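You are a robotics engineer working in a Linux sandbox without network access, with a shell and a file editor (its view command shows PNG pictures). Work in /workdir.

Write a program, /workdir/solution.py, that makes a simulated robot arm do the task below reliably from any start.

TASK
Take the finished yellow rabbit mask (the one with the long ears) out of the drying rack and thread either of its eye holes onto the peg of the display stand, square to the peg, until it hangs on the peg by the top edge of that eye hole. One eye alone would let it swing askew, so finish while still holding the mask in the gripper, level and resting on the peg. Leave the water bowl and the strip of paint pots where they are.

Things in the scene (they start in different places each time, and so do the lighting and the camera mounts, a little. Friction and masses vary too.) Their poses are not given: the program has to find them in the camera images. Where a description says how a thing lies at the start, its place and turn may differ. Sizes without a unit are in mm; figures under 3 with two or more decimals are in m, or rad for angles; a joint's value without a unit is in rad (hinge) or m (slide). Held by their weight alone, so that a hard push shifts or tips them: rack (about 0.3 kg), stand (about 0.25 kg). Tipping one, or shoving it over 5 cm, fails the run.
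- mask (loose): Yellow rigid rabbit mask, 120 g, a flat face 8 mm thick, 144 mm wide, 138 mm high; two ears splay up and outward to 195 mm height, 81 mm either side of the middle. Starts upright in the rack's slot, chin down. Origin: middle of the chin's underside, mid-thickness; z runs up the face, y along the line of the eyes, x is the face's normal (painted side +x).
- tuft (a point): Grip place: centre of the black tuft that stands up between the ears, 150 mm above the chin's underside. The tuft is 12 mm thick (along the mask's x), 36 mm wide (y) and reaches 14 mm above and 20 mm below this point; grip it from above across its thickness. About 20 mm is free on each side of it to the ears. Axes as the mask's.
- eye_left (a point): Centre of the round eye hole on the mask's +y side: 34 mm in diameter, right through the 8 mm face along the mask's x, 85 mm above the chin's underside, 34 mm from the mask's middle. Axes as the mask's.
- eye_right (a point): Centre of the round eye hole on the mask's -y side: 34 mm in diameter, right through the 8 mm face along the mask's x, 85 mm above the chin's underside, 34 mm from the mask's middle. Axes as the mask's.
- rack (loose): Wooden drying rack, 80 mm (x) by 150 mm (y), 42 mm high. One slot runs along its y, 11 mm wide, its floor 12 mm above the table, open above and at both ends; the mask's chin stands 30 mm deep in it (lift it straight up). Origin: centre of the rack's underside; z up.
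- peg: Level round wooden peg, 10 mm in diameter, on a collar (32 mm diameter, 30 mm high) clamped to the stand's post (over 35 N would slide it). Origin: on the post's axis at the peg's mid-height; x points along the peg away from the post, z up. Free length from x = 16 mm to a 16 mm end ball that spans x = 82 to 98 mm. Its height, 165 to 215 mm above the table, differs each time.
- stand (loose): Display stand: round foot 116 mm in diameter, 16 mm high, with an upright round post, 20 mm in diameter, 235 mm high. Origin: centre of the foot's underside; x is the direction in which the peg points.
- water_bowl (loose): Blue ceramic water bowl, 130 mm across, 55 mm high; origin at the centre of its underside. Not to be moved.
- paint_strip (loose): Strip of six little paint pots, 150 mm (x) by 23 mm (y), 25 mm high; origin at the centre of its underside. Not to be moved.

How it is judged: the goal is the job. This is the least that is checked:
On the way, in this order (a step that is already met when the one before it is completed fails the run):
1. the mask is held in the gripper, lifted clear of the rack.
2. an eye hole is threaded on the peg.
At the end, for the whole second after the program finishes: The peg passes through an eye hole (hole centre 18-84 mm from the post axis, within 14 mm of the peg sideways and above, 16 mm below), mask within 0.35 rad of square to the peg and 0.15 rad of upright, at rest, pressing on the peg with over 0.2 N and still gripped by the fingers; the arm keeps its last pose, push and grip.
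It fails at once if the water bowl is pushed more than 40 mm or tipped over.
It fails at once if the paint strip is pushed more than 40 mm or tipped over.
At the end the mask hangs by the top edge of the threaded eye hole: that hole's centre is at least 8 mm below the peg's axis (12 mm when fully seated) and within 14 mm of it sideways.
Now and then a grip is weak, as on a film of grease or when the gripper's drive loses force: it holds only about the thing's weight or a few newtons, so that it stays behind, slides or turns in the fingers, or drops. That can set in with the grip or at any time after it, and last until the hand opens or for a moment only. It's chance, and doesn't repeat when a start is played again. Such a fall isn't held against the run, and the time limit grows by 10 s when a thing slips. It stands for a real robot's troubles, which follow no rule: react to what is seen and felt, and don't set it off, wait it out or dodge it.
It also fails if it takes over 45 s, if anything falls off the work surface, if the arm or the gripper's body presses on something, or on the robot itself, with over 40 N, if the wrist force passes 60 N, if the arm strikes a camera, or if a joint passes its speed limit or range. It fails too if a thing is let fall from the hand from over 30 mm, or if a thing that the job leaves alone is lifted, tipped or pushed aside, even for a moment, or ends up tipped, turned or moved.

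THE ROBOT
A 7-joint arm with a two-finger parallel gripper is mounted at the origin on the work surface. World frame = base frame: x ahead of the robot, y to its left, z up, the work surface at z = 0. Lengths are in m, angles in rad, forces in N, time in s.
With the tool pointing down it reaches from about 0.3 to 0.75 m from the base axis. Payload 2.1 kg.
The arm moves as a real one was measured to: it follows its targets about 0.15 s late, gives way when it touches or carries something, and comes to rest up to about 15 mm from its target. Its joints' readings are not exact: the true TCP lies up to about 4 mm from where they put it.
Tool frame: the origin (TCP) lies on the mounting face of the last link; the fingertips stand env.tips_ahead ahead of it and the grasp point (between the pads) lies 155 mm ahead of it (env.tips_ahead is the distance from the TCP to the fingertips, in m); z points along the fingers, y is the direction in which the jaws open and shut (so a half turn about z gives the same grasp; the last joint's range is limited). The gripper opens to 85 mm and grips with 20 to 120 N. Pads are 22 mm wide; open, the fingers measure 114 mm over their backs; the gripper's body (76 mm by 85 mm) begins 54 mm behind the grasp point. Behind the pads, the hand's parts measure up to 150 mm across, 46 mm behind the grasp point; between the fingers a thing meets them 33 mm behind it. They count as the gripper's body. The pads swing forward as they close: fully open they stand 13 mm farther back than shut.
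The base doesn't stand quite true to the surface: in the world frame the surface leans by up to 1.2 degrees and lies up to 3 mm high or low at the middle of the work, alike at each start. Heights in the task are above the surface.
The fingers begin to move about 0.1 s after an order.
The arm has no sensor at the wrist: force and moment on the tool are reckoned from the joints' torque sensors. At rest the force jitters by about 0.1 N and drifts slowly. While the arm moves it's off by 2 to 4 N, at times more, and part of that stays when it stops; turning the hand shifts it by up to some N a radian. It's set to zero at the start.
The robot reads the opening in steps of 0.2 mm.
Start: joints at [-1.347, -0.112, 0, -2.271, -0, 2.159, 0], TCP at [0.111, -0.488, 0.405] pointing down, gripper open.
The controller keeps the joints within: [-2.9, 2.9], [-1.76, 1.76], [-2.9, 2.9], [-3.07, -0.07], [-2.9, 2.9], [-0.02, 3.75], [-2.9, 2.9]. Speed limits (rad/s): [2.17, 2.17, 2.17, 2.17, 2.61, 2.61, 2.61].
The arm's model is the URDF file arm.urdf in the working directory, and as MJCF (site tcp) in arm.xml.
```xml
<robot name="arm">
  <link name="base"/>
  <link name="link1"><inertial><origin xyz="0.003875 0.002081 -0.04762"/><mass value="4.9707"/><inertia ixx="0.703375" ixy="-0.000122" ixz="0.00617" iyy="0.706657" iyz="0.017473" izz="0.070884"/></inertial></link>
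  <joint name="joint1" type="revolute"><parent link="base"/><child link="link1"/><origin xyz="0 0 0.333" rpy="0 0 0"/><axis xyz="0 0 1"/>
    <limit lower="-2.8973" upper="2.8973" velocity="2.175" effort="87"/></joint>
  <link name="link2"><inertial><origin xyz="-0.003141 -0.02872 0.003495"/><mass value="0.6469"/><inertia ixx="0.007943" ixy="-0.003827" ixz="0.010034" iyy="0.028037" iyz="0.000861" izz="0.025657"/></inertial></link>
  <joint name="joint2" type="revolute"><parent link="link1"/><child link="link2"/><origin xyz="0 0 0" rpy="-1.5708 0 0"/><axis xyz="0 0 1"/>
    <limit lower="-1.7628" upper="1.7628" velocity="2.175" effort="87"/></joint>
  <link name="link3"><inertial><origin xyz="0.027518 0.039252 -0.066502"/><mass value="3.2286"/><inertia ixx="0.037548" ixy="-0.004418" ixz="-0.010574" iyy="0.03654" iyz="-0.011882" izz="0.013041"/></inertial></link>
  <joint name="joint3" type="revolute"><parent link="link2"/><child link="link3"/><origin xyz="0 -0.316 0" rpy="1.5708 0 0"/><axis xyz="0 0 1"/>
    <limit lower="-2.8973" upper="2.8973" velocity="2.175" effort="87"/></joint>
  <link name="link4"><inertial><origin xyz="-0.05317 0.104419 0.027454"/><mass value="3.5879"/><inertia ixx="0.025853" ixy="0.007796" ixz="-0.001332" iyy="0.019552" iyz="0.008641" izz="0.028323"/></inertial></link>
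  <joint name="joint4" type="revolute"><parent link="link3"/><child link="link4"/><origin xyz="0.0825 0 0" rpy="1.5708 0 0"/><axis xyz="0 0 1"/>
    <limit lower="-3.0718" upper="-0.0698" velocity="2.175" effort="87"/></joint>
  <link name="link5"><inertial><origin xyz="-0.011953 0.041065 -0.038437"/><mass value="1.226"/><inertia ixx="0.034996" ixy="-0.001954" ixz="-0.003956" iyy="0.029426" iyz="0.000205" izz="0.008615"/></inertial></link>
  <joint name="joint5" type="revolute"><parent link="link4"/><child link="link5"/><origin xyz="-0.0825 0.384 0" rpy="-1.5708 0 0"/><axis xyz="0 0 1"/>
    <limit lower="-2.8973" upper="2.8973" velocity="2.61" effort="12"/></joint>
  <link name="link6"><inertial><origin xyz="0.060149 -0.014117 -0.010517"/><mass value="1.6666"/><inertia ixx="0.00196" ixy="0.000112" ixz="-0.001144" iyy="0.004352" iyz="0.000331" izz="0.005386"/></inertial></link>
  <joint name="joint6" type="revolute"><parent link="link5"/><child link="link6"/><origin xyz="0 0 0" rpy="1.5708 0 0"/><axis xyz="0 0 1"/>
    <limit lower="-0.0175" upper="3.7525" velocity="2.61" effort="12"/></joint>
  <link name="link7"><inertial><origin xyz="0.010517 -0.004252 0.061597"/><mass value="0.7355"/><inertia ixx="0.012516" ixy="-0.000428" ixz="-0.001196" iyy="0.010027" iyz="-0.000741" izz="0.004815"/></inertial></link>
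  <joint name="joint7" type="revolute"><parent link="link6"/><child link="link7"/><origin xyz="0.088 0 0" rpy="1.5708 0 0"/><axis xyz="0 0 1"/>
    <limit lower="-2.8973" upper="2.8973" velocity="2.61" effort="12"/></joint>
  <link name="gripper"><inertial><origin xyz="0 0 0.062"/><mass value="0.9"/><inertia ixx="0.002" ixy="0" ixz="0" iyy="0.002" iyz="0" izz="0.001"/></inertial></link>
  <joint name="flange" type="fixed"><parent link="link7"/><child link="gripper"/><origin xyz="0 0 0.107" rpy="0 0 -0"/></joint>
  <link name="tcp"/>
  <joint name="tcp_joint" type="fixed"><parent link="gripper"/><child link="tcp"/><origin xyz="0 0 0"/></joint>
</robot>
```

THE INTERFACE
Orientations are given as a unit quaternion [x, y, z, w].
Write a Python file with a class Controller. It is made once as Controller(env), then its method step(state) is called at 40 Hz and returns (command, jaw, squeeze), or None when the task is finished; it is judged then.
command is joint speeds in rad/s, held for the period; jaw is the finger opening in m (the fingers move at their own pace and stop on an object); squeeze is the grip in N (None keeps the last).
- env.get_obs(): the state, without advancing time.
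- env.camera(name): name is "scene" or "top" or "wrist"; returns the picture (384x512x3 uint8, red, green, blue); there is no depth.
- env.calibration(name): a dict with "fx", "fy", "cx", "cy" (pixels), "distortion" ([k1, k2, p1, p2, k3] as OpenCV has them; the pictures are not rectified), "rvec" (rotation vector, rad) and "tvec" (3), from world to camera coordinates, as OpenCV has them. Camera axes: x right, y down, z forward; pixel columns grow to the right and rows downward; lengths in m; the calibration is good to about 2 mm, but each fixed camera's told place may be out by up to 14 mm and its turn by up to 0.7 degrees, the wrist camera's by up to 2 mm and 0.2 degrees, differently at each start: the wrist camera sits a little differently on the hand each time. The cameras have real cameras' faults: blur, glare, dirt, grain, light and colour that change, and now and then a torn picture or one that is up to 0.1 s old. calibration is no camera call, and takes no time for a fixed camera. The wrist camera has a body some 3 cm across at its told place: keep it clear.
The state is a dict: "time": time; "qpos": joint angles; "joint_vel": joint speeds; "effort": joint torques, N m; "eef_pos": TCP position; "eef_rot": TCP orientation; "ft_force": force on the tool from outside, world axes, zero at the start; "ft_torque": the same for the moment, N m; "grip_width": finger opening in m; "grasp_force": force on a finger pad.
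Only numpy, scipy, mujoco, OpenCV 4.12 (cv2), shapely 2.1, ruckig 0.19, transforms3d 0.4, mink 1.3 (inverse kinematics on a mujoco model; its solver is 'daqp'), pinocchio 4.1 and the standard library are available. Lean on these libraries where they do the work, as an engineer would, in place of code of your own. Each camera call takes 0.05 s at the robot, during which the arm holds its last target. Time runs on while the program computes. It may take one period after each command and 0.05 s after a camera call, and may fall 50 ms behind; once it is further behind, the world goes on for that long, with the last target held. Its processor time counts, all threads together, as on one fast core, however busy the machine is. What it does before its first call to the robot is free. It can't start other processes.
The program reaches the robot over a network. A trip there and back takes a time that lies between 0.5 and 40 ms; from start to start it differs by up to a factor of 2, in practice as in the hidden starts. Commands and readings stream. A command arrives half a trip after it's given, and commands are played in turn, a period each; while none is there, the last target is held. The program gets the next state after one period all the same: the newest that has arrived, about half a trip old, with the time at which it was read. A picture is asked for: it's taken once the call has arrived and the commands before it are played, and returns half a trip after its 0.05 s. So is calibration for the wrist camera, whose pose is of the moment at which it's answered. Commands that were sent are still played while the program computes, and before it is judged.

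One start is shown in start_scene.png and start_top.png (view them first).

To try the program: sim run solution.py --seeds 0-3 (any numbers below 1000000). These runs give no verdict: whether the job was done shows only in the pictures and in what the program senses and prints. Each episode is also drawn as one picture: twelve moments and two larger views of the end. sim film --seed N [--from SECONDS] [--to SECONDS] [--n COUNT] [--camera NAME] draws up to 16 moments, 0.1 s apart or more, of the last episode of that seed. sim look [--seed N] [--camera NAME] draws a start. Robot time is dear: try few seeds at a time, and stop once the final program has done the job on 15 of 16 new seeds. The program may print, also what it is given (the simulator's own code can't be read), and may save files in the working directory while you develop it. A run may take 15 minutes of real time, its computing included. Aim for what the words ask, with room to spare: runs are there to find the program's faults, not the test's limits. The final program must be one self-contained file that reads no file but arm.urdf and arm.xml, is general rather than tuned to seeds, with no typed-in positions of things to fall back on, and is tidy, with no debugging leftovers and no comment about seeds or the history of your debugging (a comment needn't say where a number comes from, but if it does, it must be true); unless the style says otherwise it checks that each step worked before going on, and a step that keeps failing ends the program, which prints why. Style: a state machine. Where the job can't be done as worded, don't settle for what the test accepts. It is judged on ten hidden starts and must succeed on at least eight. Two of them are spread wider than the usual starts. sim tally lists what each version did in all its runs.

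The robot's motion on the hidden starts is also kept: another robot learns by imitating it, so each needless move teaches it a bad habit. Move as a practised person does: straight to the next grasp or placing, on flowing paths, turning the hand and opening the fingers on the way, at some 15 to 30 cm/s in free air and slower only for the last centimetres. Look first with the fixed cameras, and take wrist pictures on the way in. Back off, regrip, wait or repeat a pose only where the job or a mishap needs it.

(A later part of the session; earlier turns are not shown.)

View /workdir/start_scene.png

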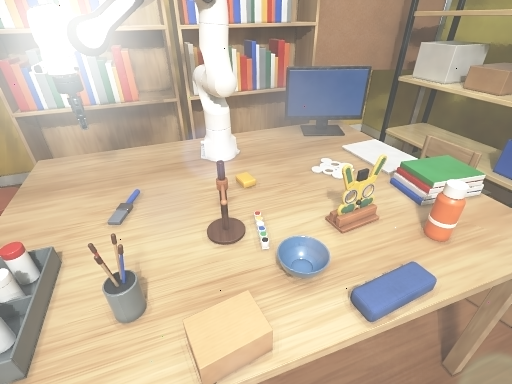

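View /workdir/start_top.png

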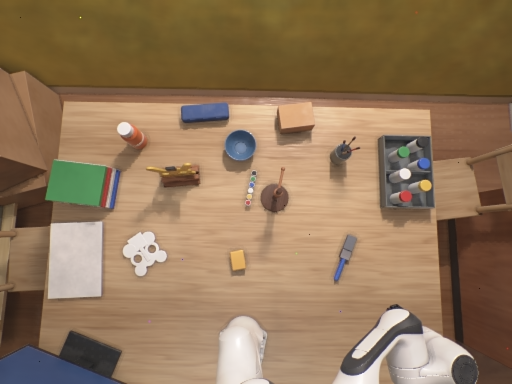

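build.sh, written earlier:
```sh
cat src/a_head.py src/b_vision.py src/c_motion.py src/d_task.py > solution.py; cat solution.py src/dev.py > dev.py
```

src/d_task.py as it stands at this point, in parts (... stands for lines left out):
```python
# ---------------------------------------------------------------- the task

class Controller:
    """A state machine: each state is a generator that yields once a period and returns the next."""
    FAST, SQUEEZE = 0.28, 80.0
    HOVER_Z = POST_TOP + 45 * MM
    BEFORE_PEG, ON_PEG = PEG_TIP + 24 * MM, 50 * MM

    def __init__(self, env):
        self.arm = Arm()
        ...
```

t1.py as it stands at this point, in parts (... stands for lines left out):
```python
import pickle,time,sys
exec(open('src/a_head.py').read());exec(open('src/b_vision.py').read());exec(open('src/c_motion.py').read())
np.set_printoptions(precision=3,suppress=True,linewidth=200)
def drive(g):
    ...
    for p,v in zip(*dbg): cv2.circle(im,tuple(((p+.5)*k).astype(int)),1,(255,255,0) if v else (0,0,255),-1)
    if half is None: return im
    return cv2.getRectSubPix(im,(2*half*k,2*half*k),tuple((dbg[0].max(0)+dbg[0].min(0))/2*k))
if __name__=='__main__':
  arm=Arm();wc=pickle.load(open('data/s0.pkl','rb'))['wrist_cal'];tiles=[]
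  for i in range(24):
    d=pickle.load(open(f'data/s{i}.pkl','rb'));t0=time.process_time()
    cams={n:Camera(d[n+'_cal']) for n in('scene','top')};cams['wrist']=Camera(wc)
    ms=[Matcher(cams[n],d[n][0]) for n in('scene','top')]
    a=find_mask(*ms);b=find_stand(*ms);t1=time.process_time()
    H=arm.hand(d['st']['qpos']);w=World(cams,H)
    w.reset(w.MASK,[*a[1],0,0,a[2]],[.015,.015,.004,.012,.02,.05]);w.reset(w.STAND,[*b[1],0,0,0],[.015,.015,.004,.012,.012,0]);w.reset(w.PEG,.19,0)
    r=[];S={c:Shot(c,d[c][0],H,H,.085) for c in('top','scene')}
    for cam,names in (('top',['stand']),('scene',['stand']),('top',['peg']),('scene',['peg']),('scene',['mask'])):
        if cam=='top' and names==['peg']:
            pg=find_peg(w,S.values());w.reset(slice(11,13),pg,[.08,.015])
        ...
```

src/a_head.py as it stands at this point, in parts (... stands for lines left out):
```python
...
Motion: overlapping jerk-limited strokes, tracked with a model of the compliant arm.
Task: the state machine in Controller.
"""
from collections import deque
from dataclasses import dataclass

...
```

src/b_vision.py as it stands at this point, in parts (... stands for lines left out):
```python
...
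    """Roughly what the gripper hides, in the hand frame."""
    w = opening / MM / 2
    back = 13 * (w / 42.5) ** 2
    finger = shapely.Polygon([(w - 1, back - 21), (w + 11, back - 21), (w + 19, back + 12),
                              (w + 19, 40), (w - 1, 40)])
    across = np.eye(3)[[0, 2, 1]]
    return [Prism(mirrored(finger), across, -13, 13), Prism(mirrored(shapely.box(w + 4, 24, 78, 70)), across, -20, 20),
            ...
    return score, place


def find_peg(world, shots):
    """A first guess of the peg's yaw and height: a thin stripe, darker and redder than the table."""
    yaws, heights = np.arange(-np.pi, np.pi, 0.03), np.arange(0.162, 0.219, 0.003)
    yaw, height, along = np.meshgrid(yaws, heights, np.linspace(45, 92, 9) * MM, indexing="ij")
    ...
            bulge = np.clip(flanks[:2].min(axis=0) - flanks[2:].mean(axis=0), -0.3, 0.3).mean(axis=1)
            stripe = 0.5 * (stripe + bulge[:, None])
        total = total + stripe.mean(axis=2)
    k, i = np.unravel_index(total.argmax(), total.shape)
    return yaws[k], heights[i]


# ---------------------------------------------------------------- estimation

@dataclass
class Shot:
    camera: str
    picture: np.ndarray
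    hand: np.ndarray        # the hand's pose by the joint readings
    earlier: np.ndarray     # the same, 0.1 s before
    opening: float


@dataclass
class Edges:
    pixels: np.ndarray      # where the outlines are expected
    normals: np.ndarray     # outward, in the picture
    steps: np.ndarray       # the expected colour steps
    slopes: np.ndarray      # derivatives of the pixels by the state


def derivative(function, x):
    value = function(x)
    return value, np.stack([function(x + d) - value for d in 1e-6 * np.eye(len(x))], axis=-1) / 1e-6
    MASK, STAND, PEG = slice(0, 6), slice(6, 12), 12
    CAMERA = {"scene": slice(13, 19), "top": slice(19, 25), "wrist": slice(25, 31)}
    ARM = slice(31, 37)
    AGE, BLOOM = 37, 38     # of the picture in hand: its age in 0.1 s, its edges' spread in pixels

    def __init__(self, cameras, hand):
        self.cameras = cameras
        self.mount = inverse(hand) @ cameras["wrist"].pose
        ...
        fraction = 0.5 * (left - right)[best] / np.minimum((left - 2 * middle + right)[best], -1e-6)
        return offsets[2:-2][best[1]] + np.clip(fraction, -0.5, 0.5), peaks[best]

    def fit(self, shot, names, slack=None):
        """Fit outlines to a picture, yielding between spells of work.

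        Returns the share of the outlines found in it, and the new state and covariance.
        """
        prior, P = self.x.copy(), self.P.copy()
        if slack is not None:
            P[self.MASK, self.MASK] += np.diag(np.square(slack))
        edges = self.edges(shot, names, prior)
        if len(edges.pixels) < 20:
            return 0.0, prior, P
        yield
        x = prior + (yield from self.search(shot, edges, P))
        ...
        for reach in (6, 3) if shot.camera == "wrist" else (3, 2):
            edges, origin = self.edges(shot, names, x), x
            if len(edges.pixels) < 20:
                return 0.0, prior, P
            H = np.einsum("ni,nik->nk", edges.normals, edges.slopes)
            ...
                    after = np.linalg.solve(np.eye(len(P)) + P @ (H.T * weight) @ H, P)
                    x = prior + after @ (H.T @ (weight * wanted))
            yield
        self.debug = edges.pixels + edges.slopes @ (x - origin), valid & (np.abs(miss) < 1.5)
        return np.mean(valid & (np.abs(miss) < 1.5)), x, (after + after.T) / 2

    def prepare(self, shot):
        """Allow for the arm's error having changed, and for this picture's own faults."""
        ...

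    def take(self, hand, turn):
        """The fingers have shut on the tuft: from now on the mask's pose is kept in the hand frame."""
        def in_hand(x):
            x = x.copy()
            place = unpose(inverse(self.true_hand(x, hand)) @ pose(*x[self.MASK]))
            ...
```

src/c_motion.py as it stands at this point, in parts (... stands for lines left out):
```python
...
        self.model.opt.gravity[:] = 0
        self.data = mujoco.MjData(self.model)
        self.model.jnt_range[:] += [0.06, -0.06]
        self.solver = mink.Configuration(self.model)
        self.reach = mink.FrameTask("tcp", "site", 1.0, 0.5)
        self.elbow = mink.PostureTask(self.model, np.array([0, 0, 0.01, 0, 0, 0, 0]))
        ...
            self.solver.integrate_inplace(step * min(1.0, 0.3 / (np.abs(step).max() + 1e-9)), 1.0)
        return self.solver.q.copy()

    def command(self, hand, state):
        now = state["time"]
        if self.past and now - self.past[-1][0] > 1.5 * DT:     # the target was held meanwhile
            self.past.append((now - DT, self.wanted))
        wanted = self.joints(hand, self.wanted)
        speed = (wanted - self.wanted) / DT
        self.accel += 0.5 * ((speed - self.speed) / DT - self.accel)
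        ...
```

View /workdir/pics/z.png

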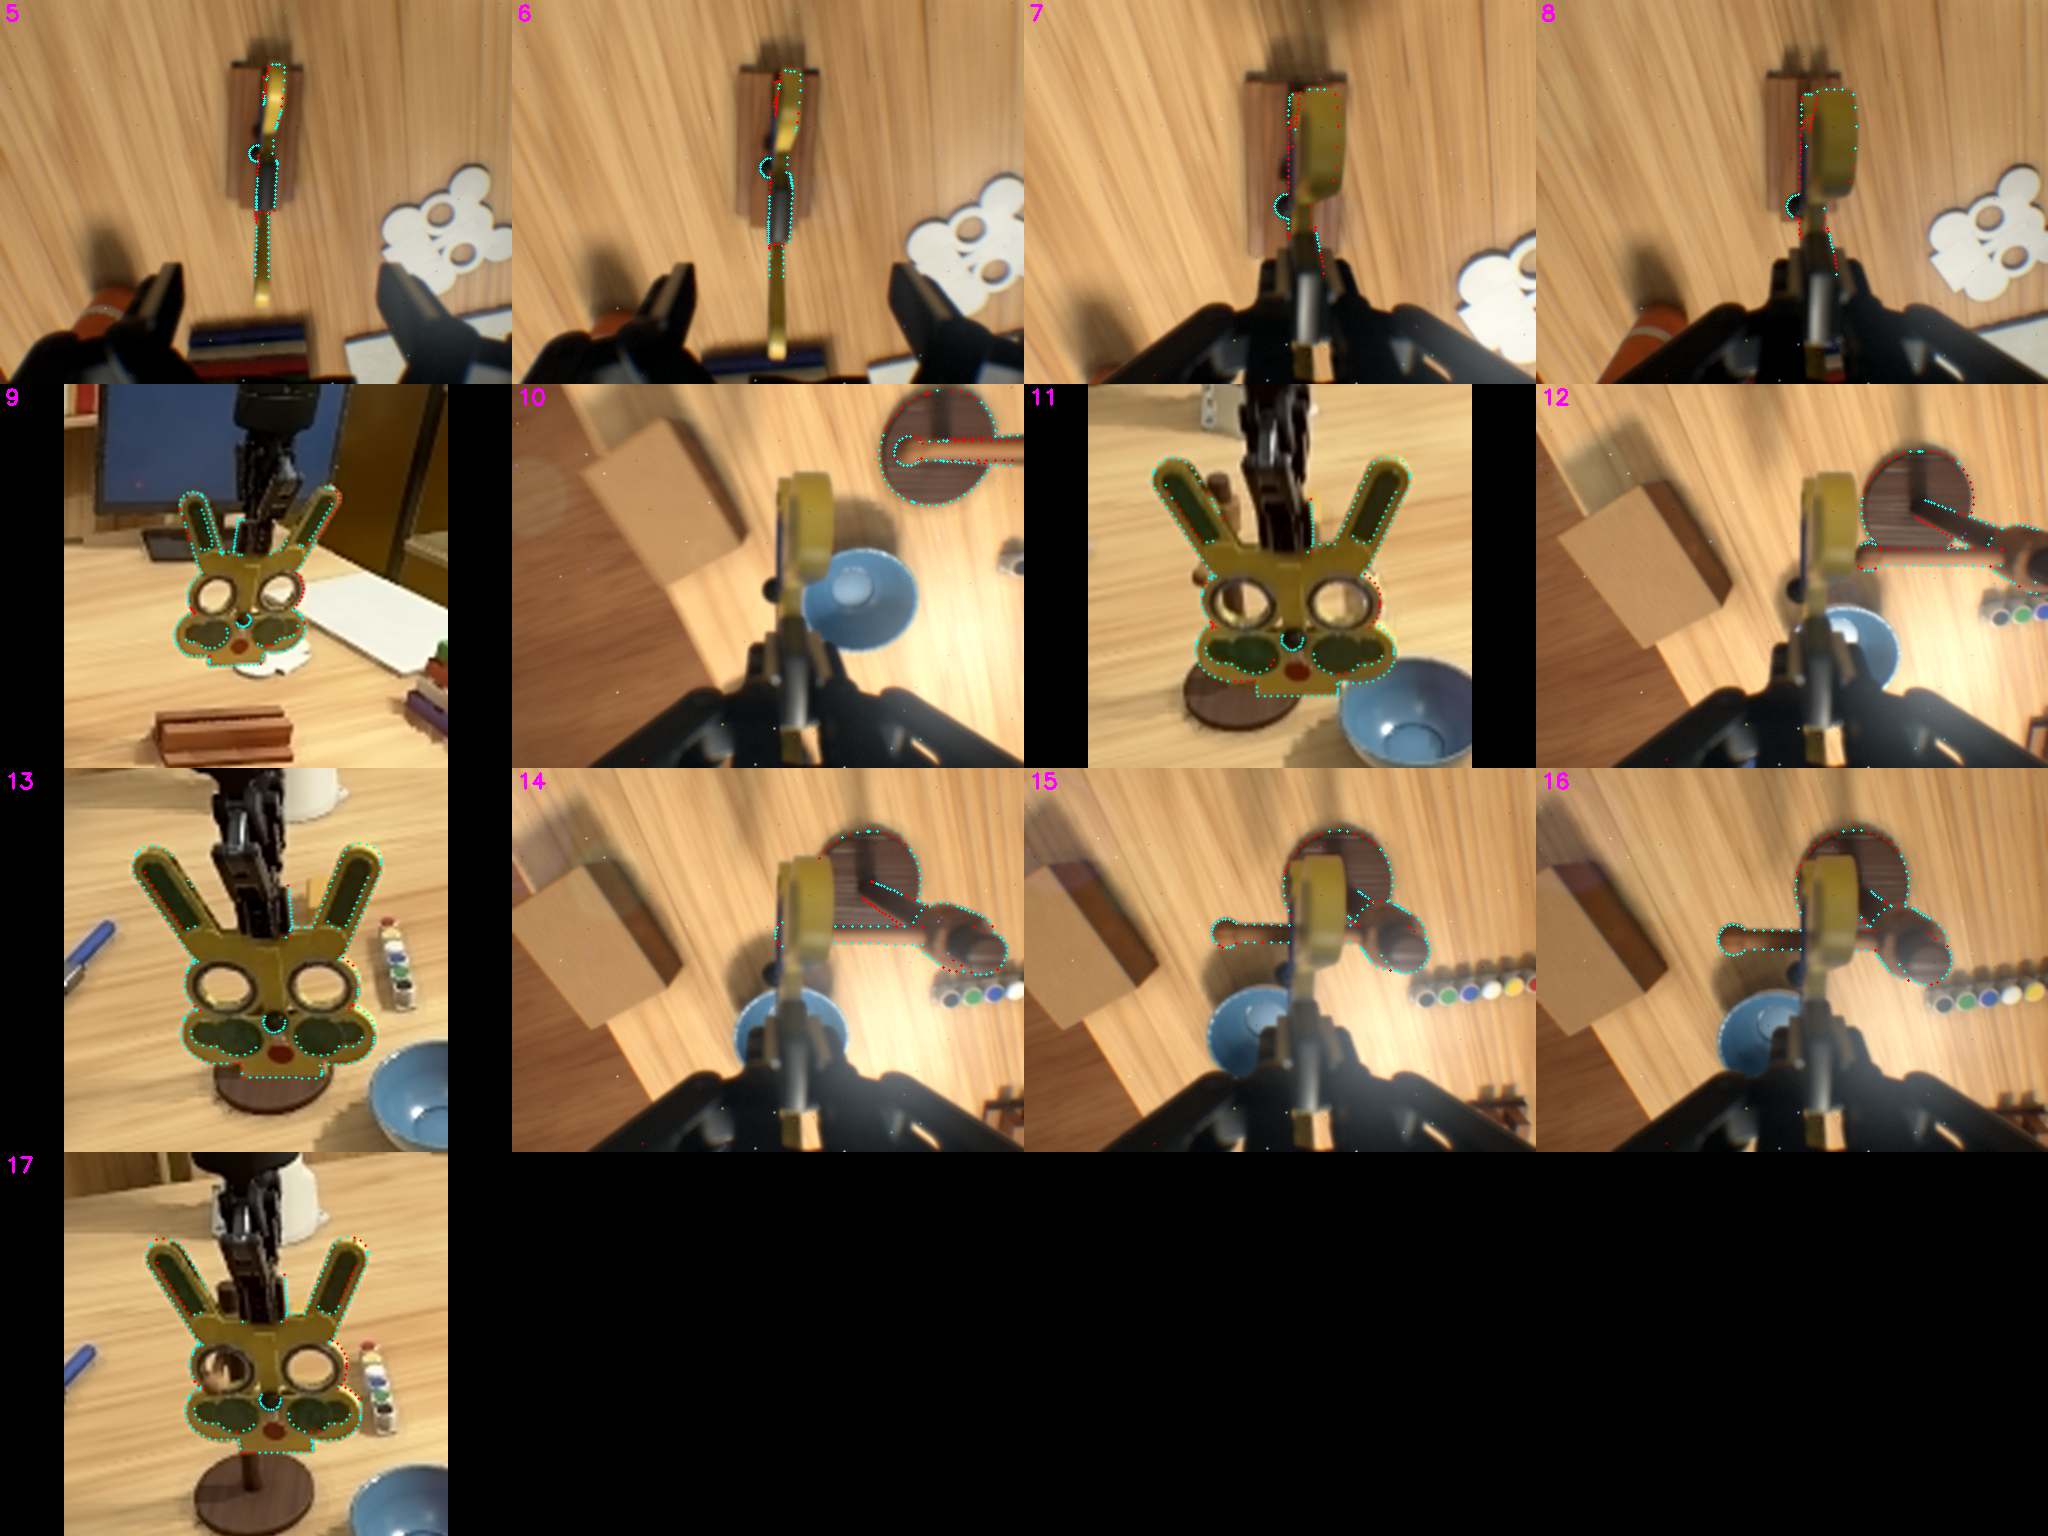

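```bash
cd /workdir; cat > src/d_task.py <<'E'
# ---------------------------------------------------------------- the task

class GiveUp(Exception):
    pass


class Controller:
    """A state machine: each state is a generator that yields once a period and returns the next.

    look -> reach -> descend -> grip -> lift -> carry -> align -> thread -> seat -> verify;
    regrip, lost, withdraw and unseat deal with mishaps.
    """
    FAST, SQUEEZE = 0.28, 80.0
    HOVER_Z = POST_TOP + 45 * MM
    BEFORE_PEG, ON_PEG = PEG_TIP + 30 * MM, 52 * MM
    MASK_WEIGHT = 1.2
    RACK_SLACK = [0.004, 0.008, 0.004, 0.06, 0.05, 0.02]
    SLIP_SLACK = [0, 0.004, 0.008, 0.1, 0, 0]

    def __init__(self, env):
        self.arm = Arm()
        self.env = env
        self.trail = deque(maxlen=24)
        self.failures = Counter()
        self.jaw = 0.085
        self.path = None
        self.weak = False
        self.enter(self.look)

    def enter(self, state):
        self.name, self.running = state.__name__, state()

    def step(self, state):
        self.sense(state)
        if self.path is None:
            self.arm.start(state["qpos"])
            self.path = Path(unpose(self.hand))
        elif self.world.held and state["grip_width"] < 5 * MM:
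            self.enter(self.lost)
        while True:
            try:
                next(self.running)
                break
            except StopIteration as end:
                if end.value is None:
                    return None
                self.enter(end.value)
            except GiveUp as reason:
                print(f"Giving up in '{self.name}': {reason}.")
                return None
        self.path.advance()
        return self.arm.command(pose(*self.path.now()), self.state), self.jaw, self.SQUEEZE

    # ------------------------------------------------------------ helpers

    def sense(self, state):
        self.state = state
        self.hand = self.arm.hand(state["qpos"])
        if not self.trail or state["time"] > self.trail[-1][0]:
            self.trail.append((state["time"], state["qpos"]))

    def failed(self, why, allowed=3):
        self.failures[why] += 1
        if self.failures[why] > allowed:
            raise GiveUp(why)
        print(f"{self.state['time']:.1f} s, {self.name}: {why}.")

    def wait(self, left=0.0):
        while self.path.time_left() > left:
            yield

    def pause(self, seconds):
        for _ in range(round(seconds / DT)):
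            yield

    def shoot(self, camera):
        picture = self.env.camera(camera)
        self.sense(self.env.get_obs())
        times, joints = map(np.array, zip(*self.trail))
        then, earlier = (self.arm.hand([np.interp(times[-1] - ago, times, q) for q in joints.T])
                         for ago in (0.05, 0.15))
        return Shot(camera, picture, then, earlier, self.state["grip_width"])

    def measure_grip(self):
        """Update the mask's pose in the hand from the scene camera; True if it has slipped."""
        world = self.world
        while True:
            shot = self.shoot("scene")
            for slack in np.outer([1, 2.5], self.SLIP_SLACK):
                fit = yield from world.fit(shot, ["mask"], slack)
                if fit.share > 0.55:
                    break
            if fit.share > 0.4:
                break
            self.failed("can't make out the mask in the hand", 5)
        _, dy, dz, roll = (fit.x - world.x)[:4]
        slipped = np.hypot(dy, dz) > 4 * MM or abs(roll) > 0.045
        if slipped:
            print(f"{self.state['time']:.1f} s, {self.name}: the mask has slipped "
                  f"{np.hypot(dy, dz) / MM:.0f} mm and turned {roll:.2f} rad in the fingers.")
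        else:
            fit = yield from world.fit(shot, ["mask"])
        world.accept(fit, 0.4)
        return slipped

    def measure_peg(self):
        """Update the peg's pose from the wrist camera; True if it was seen."""
        shot = self.shoot("wrist")
        fit = yield from self.world.fit(shot, ["stand", "peg"])
        if fit.share < 0.6:
            wider = yield from self.world.fit(shot, ["stand", "peg"], stand_slack=True)
            if wider.share > fit.share + 0.12:
                fit = wider
        return self.world.accept(fit, 0.45)

    def as_goal(self, hand):
        goal = unpose(hand @ inverse(pose(*self.world.x[World.ARM])))
        goal[5] = wrap(goal[5] - self.turn) + self.turn
        return goal

    def grasp_goal(self, above=0.0):
        x, y, z, _, _, yaw = self.world.x[World.MASK]
        return self.as_goal(pose(x, y, z + above, yaw=yaw + self.turn))

    def peg_goal(self, along, beside=0.0, below=0.0):
        """The hand pose that puts the level mask's eye at this place by the peg."""
        world = self.world
        hole = apply(world.frame("peg", world.x, self.hand), [along, -self.side * beside, -below])
        mask = pose(*hole, yaw=world.x[World.STAND][5]) @ pose(0, -self.side * EYE_Y, EYE_DROP)
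        return self.as_goal(mask @ inverse(pose(*world.x[World.MASK])))

    def eye_by_peg(self):
        """Where the eye is now: along the peg, beside it and below it."""
        peg, mask = (self.world.frame(name, self.world.x, self.hand) for name in ("peg", "mask"))
        return apply(inverse(peg) @ mask, [0, self.side * EYE_Y, -EYE_DROP]) * [1, -self.side, -1]

    def raise_to(self, z, speed):
        self.path.to(np.r_[self.path.goal[:2], z, self.path.goal[3:]], speed)

    # ------------------------------------------------------------ states

    def look(self):
        cameras = {name: Camera(self.env.calibration(name)) for name in World.CAMERA}
        while True:
            self.world = world = World(cameras, self.hand)
            if world.survey(self.shoot("scene"), self.shoot("top")):
                break
            self.failed("can't find the mask and the stand", 5)
            yield
        # The wrist camera and the eye to be threaded go on the side of the stand.
        self.side = -np.sign(apply(inverse(pose(*world.x[World.STAND])), world.x[:3])[1])
        self.turn = 0.0 if self.side > 0 else np.pi
        return self.reach

    def reach(self):
        """Go over the stand to above the mask, bowing the path away from the arm's own base."""
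        start, hover = self.path.goal, self.grasp_goal()
        hover[2] = self.HOVER_Z
        self.raise_to(self.HOVER_Z, 0.05)
        way = (hover - start)[:2]
        share = np.clip(-start[:2] @ way / (way @ way), 0, 1)
        via = self.path.goal + share * (hover - self.path.goal)
        if np.linalg.norm(via[:2]) < 0.29:
            via[:2] = 0.33 * unit(via[:2])
            self.path.to(via, self.FAST)
            yield from self.wait(0.52)
        self.path.to(hover, self.FAST)
        yield from self.wait(0.35)
        return self.descend

    def descend(self):
        """Come down with open fingers, correcting the aim from the wrist camera."""
        self.path.to(self.grasp_goal(0.03), 0.11)
        yield from self.pause(0.25)
        seen = 0
        while seen < 2:
            shot = self.shoot("wrist")
            fit = yield from self.world.fit(shot, ["mask"])
            if fit.share < 0.5:
                fit = max(fit, (yield from self.world.fit(shot, ["mask"], self.RACK_SLACK)), key=lambda f: f.share)
            if self.world.accept(fit, 0.42):
                seen += 1
                self.path.to(self.grasp_goal(0.03), 0.06)
            else:
                self.failed("can't make out the mask from above", 8)
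            yield from self.pause(0.1 * (seen < 2))
        self.jaw = 0.032
        yield from self.wait(0.25)
        self.path.to(self.grasp_goal(), 0.07)
        yield from self.wait()
        return self.grip

    def grip(self):
        self.jaw, self.arm.correcting = 0.0, False
        for _ in range(round(0.9 / DT)):
            if self.state["grasp_force"] > 0.7 * self.SQUEEZE:
                break
            yield
        yield
        if not 8.5 * MM < self.state["grip_width"] < 15 * MM:
            self.failed("the fingers didn't shut on the tuft")
            return self.regrip
        if self.state["grasp_force"] < 0.3 * self.SQUEEZE:
            self.failed("the grip feels weak")
            return self.regrip
        self.world.take(self.hand, self.turn)
        self.arm.load += self.MASK_WEIGHT
        self.grip_z, self.weak = self.hand[2, 3], False
        return self.lift

    def lift(self):
        """Straight up, and on only when the mask is seen to be clear of the rack."""
        self.arm.correcting = True
        self.raise_to(max(self.peg_goal(self.BEFORE_PEG)[2], self.grip_z + 70 * MM), 0.13)
        while self.path.now()[2] < self.grip_z + 40 * MM:
            yield
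        if (yield from self.measure_grip()):
            self.raise_to(max(self.peg_goal(self.BEFORE_PEG)[2], self.path.goal[2]), 0.1)
            yield from self.wait()
            yield from self.measure_grip()
        while self.hand[2, 3] + self.world.x[2] < self.grip_z + 42 * MM:
            yield
        return self.carry

    def carry(self):
        """Round the stand to the front of the peg, looking at the peg on the way in."""
        along, beside, _ = self.eye_by_peg()
        front, wide = self.BEFORE_PEG, 0.09
        if along < -0.03 and np.interp(-0.03, [along, front], [beside, wide]) < 0.11:
            self.path.to(self.peg_goal(-0.03, 0.13), self.FAST)
            yield from self.wait(0.5)
            along, beside = -0.03, 0.13
        near = wide * unit(np.array([max(along - front, 0.08 * beside), beside]))
        self.path.to(self.peg_goal(front + near[0], near[1]), self.FAST)
        yield from self.wait(0.38)
        self.path.to(self.peg_goal(front), 0.1)
        yield from self.wait(0.42)
        yield from self.measure_peg()
        self.path.to(self.peg_goal(front), 0.05)
        return self.align

    def align(self):
        """Creep towards the end ball until the eye is seen to be in line with the peg."""
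        while True:
            slipped = yield from self.measure_grip()
            self.path.to(self.peg_goal(self.BEFORE_PEG - 12 * MM), 0.03)
            seen = yield from self.measure_peg()
            self.path.to(self.peg_goal(self.BEFORE_PEG - 12 * MM), 0.03)
            while self.path.time_left() and np.hypot(*self.eye_by_peg()[1:]) > 3.5 * MM:
                yield
            if not seen:
                self.failed("can't make out the peg", 5)
            elif slipped:
                self.failed("the mask is sliding in the fingers", 6)
            else:
                for _ in range(round(1.0 / DT)):
                    if np.hypot(*self.eye_by_peg()[1:]) < 3.5 * MM:
                        return self.thread
                    yield
                self.failed("can't bring the eye in line with the peg")

    def thread(self):
        """Slide the eye over the ball, watching that the stand stays where it is."""
        self.path.to(self.peg_goal(self.ON_PEG), 0.055)
        while self.eye_by_peg()[0] > PEG_TIP - 14 * MM and self.path.time_left():
            yield
        before = self.world.x.copy()
        seen = yield from self.measure_peg()
        if not seen:
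            seen = yield from self.measure_peg()
        ball = [apply(self.world.frame("peg", x, self.hand), [0.09, 0, 0]) for x in (before, self.world.x)]
        if not seen or np.linalg.norm(ball[1] - ball[0]) > 6 * MM:
            self.failed("the eye didn't pass over the ball")
            return self.withdraw
        self.path.to(self.peg_goal(self.ON_PEG, below=5 * MM), 0.02)
        yield from self.wait(0.1)
        return self.seat

    def seat(self):
        """Lower the mask until the peg is felt, or until it gives way in the fingers."""
        self.arm.correcting = False
        self.path.to(self.peg_goal(self.ON_PEG, below=SEAT_DROP + 14 * MM), 0.012, 0.2)
        forces = []
        for limit in SEAT_DROP + np.array([2.5, 5.5, 8.5]) * MM:
            while self.path.time_left() and self.eye_by_peg()[2] < limit:
                forces.append(self.state["ft_force"][2])
                self.free_force = np.median(forces[:14])
                if len(forces) > 8 and min(forces[-3:]) > self.free_force + 1.6:
                    self.path.halt()
                    return self.verify
                yield
            self.path.halt()
            if (yield from self.measure_grip()):
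                self.weak = True
                return self.verify
            self.path.to(self.peg_goal(self.ON_PEG, below=SEAT_DROP + 14 * MM), 0.012, 0.2)
        self.failed("didn't feel the peg", 1)
        return self.withdraw

    def verify(self):
        yield from self.pause(0.25)
        if (yield from self.measure_grip()):
            self.weak = True
        forces = []
        for _ in range(4):
            forces.append(self.state["ft_force"][2] - self.free_force)
            yield
        along, beside, below = self.eye_by_peg()
        tilt = np.arccos(self.world.frame("mask", self.world.x, self.hand)[2, 2])
        if tilt > 0.11 or abs(beside) > 7 * MM or below < 8 * MM:
            self.failed("the mask doesn't hang true")
            return self.unseat
        if np.mean(forces) < 0.9 and not self.weak:
            self.failed("the mask doesn't rest on the peg")
            return self.unseat
        print(f"Done at {self.state['time']:.1f} s: eye {along / MM:.0f} mm from the post, {below / MM:.1f} mm below "
              f"and {beside / MM:.1f} mm beside the peg, tilt {tilt:.2f} rad, pressing {np.mean(forces):.1f} N.")
        return None

    def unseat(self):
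        """Lift off the peg and level the mask, to seat it again."""
        self.arm.correcting = True
        self.path.to(self.peg_goal(self.ON_PEG, below=2 * MM), 0.03)
        yield from self.wait()
        yield from self.measure_grip()
        yield from self.measure_peg()
        self.path.to(self.peg_goal(self.ON_PEG, below=5 * MM), 0.03)
        yield from self.wait()
        return self.seat

    def withdraw(self):
        """Back off the peg the way it came, and look afresh."""
        self.path.halt()
        self.arm.correcting = True
        self.path.to(self.peg_goal(self.eye_by_peg()[0]), 0.03)
        yield from self.wait(0.2)
        self.path.to(self.peg_goal(self.BEFORE_PEG + 5 * MM), 0.06)
        yield from self.wait()
        yield from self.pause(0.3)
        self.world.loosen(slice(6, 13), World.STAND_SLACK)
        yield from self.measure_peg()
        return self.align

    def lost(self):
        """The fingers are empty."""
        self.path.halt()
        self.world.release()
        self.arm.load -= self.MASK_WEIGHT
        self.failed("the mask has slipped out of the fingers")
        return self.regrip
        yield

    def regrip(self):
        """Open the fingers clear of the tuft and see how the mask now stands in the rack."""
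        self.jaw, self.arm.correcting = 0.085, True
        self.raise_to(max(self.path.goal[2], self.grasp_goal(0.07)[2]), 0.12)
        yield from self.wait()
        while not self.world.accept((yield from self.world.fit(self.shoot("scene"), ["mask"], self.RACK_SLACK)), 0.5):
            self.failed("the mask is no longer upright in the rack")
            yield from self.pause(0.2)
        self.path.to(self.grasp_goal(self.path.goal[2] - self.world.x[2]), self.FAST)
        yield from self.wait(0.1)
        return self.descend
E
python - <<'E'
s=open('src/a_head.py').read()
s=s.replace("import deque","import Counter, deque")
open('src/a_head.py','w').write(s)
s=open('src/b_vision.py').read()
s=s.replace('''def derivative(''','''@dataclass
class Fit:
    share: float            # of the outlines that were found in the picture
    x: np.ndarray
    P: np.ndarray


def derivative(''')
s=s.replace('''    def fit(self, shot, names, slack=None):
        """Fit outlines to a picture, yielding between spells of work.

        Returns the share of the outlines found in it, and the new state and covariance.
        """
        prior, P = self.x.copy(), self.P.copy()
        if slack is not None:
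            P[self.MASK, self.MASK] += np.diag(np.square(slack))
''','''    def fit(self, shot, names, mask_slack=(0,) * 6, stand_slack=False):
        """Fit the named things' outlines to a picture, yielding between spells of work.

        The slacks allow for the mask or the stand having moved.
        """
        self.prepare(shot)
        prior, P = self.x.copy(), self.P.copy()
        P[:13, :13] += np.diag(np.square(np.r_[mask_slack, stand_slack * self.STAND_SLACK]))
''')
s=s.replace("return 0.0, prior, P","return Fit(0.0, prior, P)")
s=s.replace('''        self.debug = edges.pixels + edges.slopes @ (x - origin), valid & (np.abs(miss) < 1.5)
        return np.mean(valid & (np.abs(miss) < 1.5)), x, (after + after.T) / 2
''','''        found = valid & (np.abs(miss) < 0.7 * reach)
        self.debug = edges.pixels + edges.slopes @ (x - origin), found
        return Fit(found.mean(), x, (after + after.T) / 2)

    def accept(self, fit, enough):
        if fit.share >= enough:
            self.x, self.P = fit.x.copy(), fit.P.copy()
        return fit.share >= enough

    def fit_at_once(self, shot, name, enough):
        work = self.fit(shot, [name])
        while True:
            try:
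                next(work)
            except StopIteration as end:
                return end.value.share * self.accept(end.value, enough)

    def survey(self, scene, top):
        """Find the mask, the stand and the peg in the fixed cameras' pictures; True if all were found."""
        matchers = [Matcher(self.cameras[shot.camera], shot.picture) for shot in (scene, top)]
        mask_score, tuft, yaw = find_mask(*matchers)
        stand_score, foot = find_stand(*matchers)
        self.reset(self.MASK, [*tuft, 0, 0, yaw], [0.015, 0.015, 0.004, 0.012, 0.02, 0.05])
        self.reset(self.STAND, [*foot, 0, 0, 0], [0.015, 0.015, 0.004, 0.012, 0.012, 0])
        self.reset(self.PEG, 0.19, 0)
        if mask_score < 0.3 or stand_score < 0.5 or not all(self.fit_at_once(s, "stand", 0.65) for s in (top, scene)):
            return False
        x, P, fits = self.x, self.P, []
        for score, *guess in peg_guesses(self, (top, scene)):
            self.x, self.P = x.copy(), P.copy()
            self.reset(slice(11, 13), guess, [0.06, 0.006])
            shares = [self.fit_at_once(shot, "peg", 0.3) for shot in (top, scene)]
            fits.append(Fit(np.average(shares, weights=[1, 2]) + score, self.x, self.P))
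        best = max(fits, key=lambda fit: fit.share)
        self.dbg2 = [(round(f.share, 2), round(f.x[12], 3)) for f in fits]
        if not self.accept(best, 0.65):
            return False
        self.loosen(self.PEG, 0.001 if best.share > 0.9 else 0.006)
        self.fit_at_once(scene, "mask", 0.3)
        return True
''')
s=s.replace("edges' spread in pixels\n","edges' spread in pixels\n    STAND_SLACK = np.array([0.008, 0.008, 0.002, 0.01, 0.01, 0.08, 0.012])\n")
s=s.replace('''def find_peg(world, shots):
    """A first guess of the peg's yaw and height: a thin stripe, darker and redder than the table."""''','''def peg_guesses(world, shots):
    """Low, middle and high guesses (score, yaw, height) at a thin stripe, darker and redder than the table."""''')
s=s.replace('''    k, i = np.unravel_index(total.argmax(), total.shape)
    return yaws[k], heights[i]
''','''    for band in np.array_split(np.arange(len(heights)), 3):
        k, i = np.unravel_index(total[:, band].argmax(), (len(yaws), len(band)))
        yield total[k, band[i]], yaws[k], heights[band[i]]
''')
s=s.replace('''        def in_hand(x):''','''        self.in_rack = self.x[self.MASK].copy()

        def in_hand(x):''')
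s=s.rstrip()+'''

    def release(self):
        self.held = False
        self.reset(self.MASK, self.in_rack, [0.003, 0.003, 0.003, 0.01, 0.02, 0.02])


'''
s=s.replace("(w + 11, back - 21), (w + 19, back + 12),\n                              (w + 19, 40)","(w + 13, back - 21), (w + 21, back + 8),\n                              (w + 21, 40)")
open('src/b_vision.py','w').write(s)
s=open('src/c_motion.py').read()
s=s.replace('''    def command(self, hand, state):''','''    def leaned(self, hand):
        """Near full stretch, lean the hand outwards about the eyes' level to keep the elbow bent."""
        radius, height = np.hypot(*hand[:2, 3]), hand[2, 3]
        stretch = np.hypot(radius - 0.088, height + GRASP_AHEAD + 0.107 - 0.333)   # shoulder to wrist
        angle = 0.008 * np.logaddexp(0, (stretch - 0.69) / 0.008) / 0.32
        pivot = pose(*apply(hand, [0, 0, -EYE_DROP]), yaw=np.arctan2(hand[1, 3], hand[0, 3]))
        return pivot @ pose(pitch=-angle) @ inverse(pivot) @ hand

    def command(self, hand, state):''')
s=s.replace("self.joints(hand, self.wanted)","self.joints(self.leaned(hand), self.wanted)")
s=s.replace("        self.solver = mink","        self.model.jnt_range[3, 1] = -0.6\n        self.solver = mink")
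open('src/c_motion.py','w').write(s)
s=open('src/dev.py').read()
s=s.replace("r=r,debug","r=(r.share,r.x.copy(),r.P.copy()),debug")
open('src/dev.py','w').write(s)
s=open('t1.py').read()
s=s[:s.index("if __name__")]+'''if __name__=='__main__':
  arm=Arm();wc=pickle.load(open('data/s0.pkl','rb'))['wrist_cal'];tiles=[]
  for i in range(24):
   d=pickle.load(open(f'data/s{i}.pkl','rb'))
   for k in 0,1:
    t0=time.process_time()
    cams={n:Camera(d[n+'_cal']) for n in('scene','top')};cams['wrist']=Camera(wc)
    H=arm.hand(d['st']['qpos']);w=World(cams,H);w.dbg2=[]
    ok=w.survey(*[Shot(c,d[c][k],H,H,.085) for c in('scene','top')])
    print(i,ok,'%.2f'%(time.process_time()-t0),w.x[[0,1,5,6,7,11,12]],np.array(w.dbg2).ravel())
'''
open('t1.py','w').write(s)
E
sh build.sh; OMP_NUM_THREADS=1 python t1.py
```

```text
0 True 0.45 [ 0.515  0.297  0.117  0.497 -0.145  0.157  0.169] [1.3   0.169 1.1   0.171 0.55  0.207]
0 True 0.44 [ 0.516  0.297  0.113  0.497 -0.145  0.157  0.169] [1.31  0.169 1.1   0.17  0.33  0.214]
1 True 0.44 [ 0.475 -0.214  0.005  0.526  0.359 -0.08   0.208] [0.94  0.157 1.13  0.207 1.38  0.207]
1 True 0.43 [ 0.475 -0.214  0.004  0.526  0.359 -0.085  0.208] [0.92  0.157 1.14  0.207 1.38  0.208]
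2 True 0.44 [ 0.496  0.28  -0.215  0.605 -0.152 -0.366  0.199] [0.99  0.195 1.37  0.199 1.36  0.2  ]
2 True 0.44 [ 0.496  0.28  -0.212  0.605 -0.152 -0.366  0.2  ] [1.01  0.196 1.36  0.199 1.36  0.2  ]
3 True 0.44 [ 0.502 -0.175 -0.031  0.529  0.211 -0.264  0.195] [1.1   0.192 1.44  0.195 1.27  0.196]
3 True 0.44 [ 0.501 -0.175 -0.036  0.529  0.211 -0.266  0.196] [1.11  0.192 1.44  0.196 1.27  0.196]
4 True 0.42 [ 0.597  0.23  -0.617  0.538 -0.16  -0.25   0.209] [0.78  0.157 1.12  0.207 1.25  0.209]
4 True 0.42 [ 0.596  0.231 -0.617  0.538 -0.16  -0.248  0.209] [0.77  0.158 1.12  0.207 1.25  0.209]
5 True 0.43 [ 0.515 -0.266 -0.516  0.584  0.23  -0.369  0.213] [0.41  0.161 0.72  0.203 1.37  0.213]
5 True 0.43 [ 0.515 -0.267 -0.516  0.584  0.23  -0.369  0.213] [0.4   0.161 0.66  0.203 1.37  0.213]
6 True 0.38 [ 0.441  0.26   0.008  0.503 -0.106 -0.115  0.215] [0.77  0.177 0.85  0.209 1.23  0.215]
6 True 0.36 [ 0.441  0.259  0.013  0.503 -0.106 -0.103  0.215] [0.81  0.177 0.65  0.184 1.21  0.215]
7 True 0.44 [ 0.38  -0.233 -0.071  0.513  0.342  0.264  0.186] [1.18  0.185 1.27  0.186 0.62  0.2  ]
7 True 0.45 [ 0.38  -0.233 -0.07   0.513  0.342  0.264  0.186] [1.19  0.185 1.27  0.186 0.61  0.201]
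8 True 0.40 [ 0.484  0.299  0.572  0.431 -0.12  -0.081  0.176] [1.32  0.176 1.29  0.177 0.75  0.214]
8 True 0.36 [ 0.484  0.299  0.572  0.43  -0.12  -0.08   0.176] [1.32  0.176 1.29  0.177 0.74  0.215]
9 True 0.46 [ 0.434 -0.047  0.103  0.488  0.156  0.315  0.209] [0.87  0.164 1.28  0.207 1.45  0.209]
9 True 0.36 [ 0.434 -0.048  0.13   0.488  0.156  0.309  0.208] [0.81  0.164 1.26  0.206 1.43  0.208]
10 True 0.44 [ 0.641  0.267 -0.339  0.409 -0.259  0.259  0.204] [0.74  0.162 1.04  0.199 1.15  0.204]
10 True 0.48 [ 0.641  0.267 -0.34   0.409 -0.259  0.259  0.204] [0.74  0.162 1.02  0.2   1.16  0.204]
11 True 0.48 [ 0.361  0.301 -0.405  0.425 -0.065 -0.305  0.181] [1.3   0.181 1.3   0.182 0.99  0.184]
11 True 0.47 [ 0.362  0.302 -0.405  0.425 -0.064 -0.307  0.181] [1.31  0.181 1.3   0.182 1.01  0.185]
12 True 0.34 [ 0.488 -0.28  -0.368  0.394  0.337 -0.246  0.174] [1.05  0.174 0.99  0.179 1.02  0.215]
12 True 0.35 [ 0.488 -0.28  -0.37   0.395  0.337 -0.249  0.174] [1.06  0.174 0.97  0.18  1.01  0.216]
13 True 0.38 [ 0.402 -0.264 -0.046  0.59   0.245 -0.404  0.19 ] [1.24  0.188 1.34  0.19  1.16  0.191]
13 True 0.32 [ 0.404 -0.264 -0.075  0.59   0.245 -0.404  0.19 ] [1.25  0.188 1.35  0.19  1.16  0.191]
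14 True 0.33 [ 0.563 -0.265  0.568  0.587  0.131  0.175  0.202] [1.03  0.2   1.45  0.202 1.47  0.202]
14 True 0.32 [ 0.563 -0.266  0.521  0.587  0.13   0.173  0.202] [1.01  0.199 1.46  0.202 1.49  0.202]
15 True 0.32 [ 0.453  0.159 -0.608  0.492 -0.268 -0.104  0.207] [0.9   0.176 0.93  0.193 1.05  0.207]
15 True 0.38 [ 0.452  0.159 -0.608  0.492 -0.268 -0.104  0.209] [0.9   0.177 0.92  0.193 1.06  0.209]
16 True 0.37 [ 0.598 -0.192  0.394  0.532  0.171  0.3    0.201] [0.77  0.179 1.38  0.201 1.37  0.201]
16 True 0.34 [ 0.597 -0.192  0.375  0.532  0.171  0.298  0.201] [0.89  0.192 1.39  0.201 1.36  0.201]
17 True 0.32 [ 0.477  0.195  0.006  0.486 -0.209  0.097  0.218] [1.01  0.172 0.74  0.197 1.36  0.218]
17 True 0.32 [ 0.477  0.195  0.007  0.486 -0.209  0.097  0.218] [1.01  0.171 0.84  0.2   1.36  0.218]
18 True 0.35 [ 0.472 -0.152 -0.585  0.545  0.288  0.052  0.21 ] [0.55  0.164 1.06  0.207 1.25  0.21 ]
18 True 0.35 [ 0.472 -0.152 -0.558  0.545  0.288  0.053  0.21 ] [0.61  0.164 1.07  0.207 1.23  0.209]
19 True 0.34 [ 0.465 -0.068  0.094  0.477  0.178  0.048  0.191] [0.95  0.189 1.33  0.191 1.16  0.194]
19 True 0.31 [ 0.464 -0.068  0.092  0.477  0.178  0.048  0.191] [0.93  0.188 1.31  0.191 1.19  0.193]
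20 True 0.33 [ 0.544 -0.338  0.153  0.414  0.206  0.41   0.165] [1.21  0.165 0.83  0.173 0.69  0.213]
20 True 0.35 [ 0.546 -0.337  0.152  0.416  0.205  0.407  0.165] [1.25  0.165 0.87  0.173 0.74  0.213]
21 True 0.35 [ 0.456  0.129 -0.309  0.457 -0.267 -0.333  0.178] [1.18  0.178 1.13  0.178 0.29  0.208]
21 True 0.38 [ 0.456  0.129 -0.309  0.457 -0.267 -0.331  0.178] [1.17  0.178 1.12  0.178 0.29  0.208]
22 True 0.37 [ 0.463 -0.242 -0.237  0.489  0.213  0.265  0.182] [1.44  0.182 1.45  0.182 0.98  0.186]
22 True 0.39 [ 0.468 -0.243 -0.347  0.491  0.212  0.265  0.182] [1.44  0.182 1.44  0.183 0.98  0.186]
23 True 0.34 [ 0.436  0.221 -0.089  0.492 -0.123 -0.263  0.189] [1.26  0.188 1.38  0.189 1.11  0.191]
23 True 0.32 [ 0.436  0.221 -0.088  0.492 -0.123 -0.263  0.188] [1.27  0.188 1.38  0.189 1.08  0.191]
```

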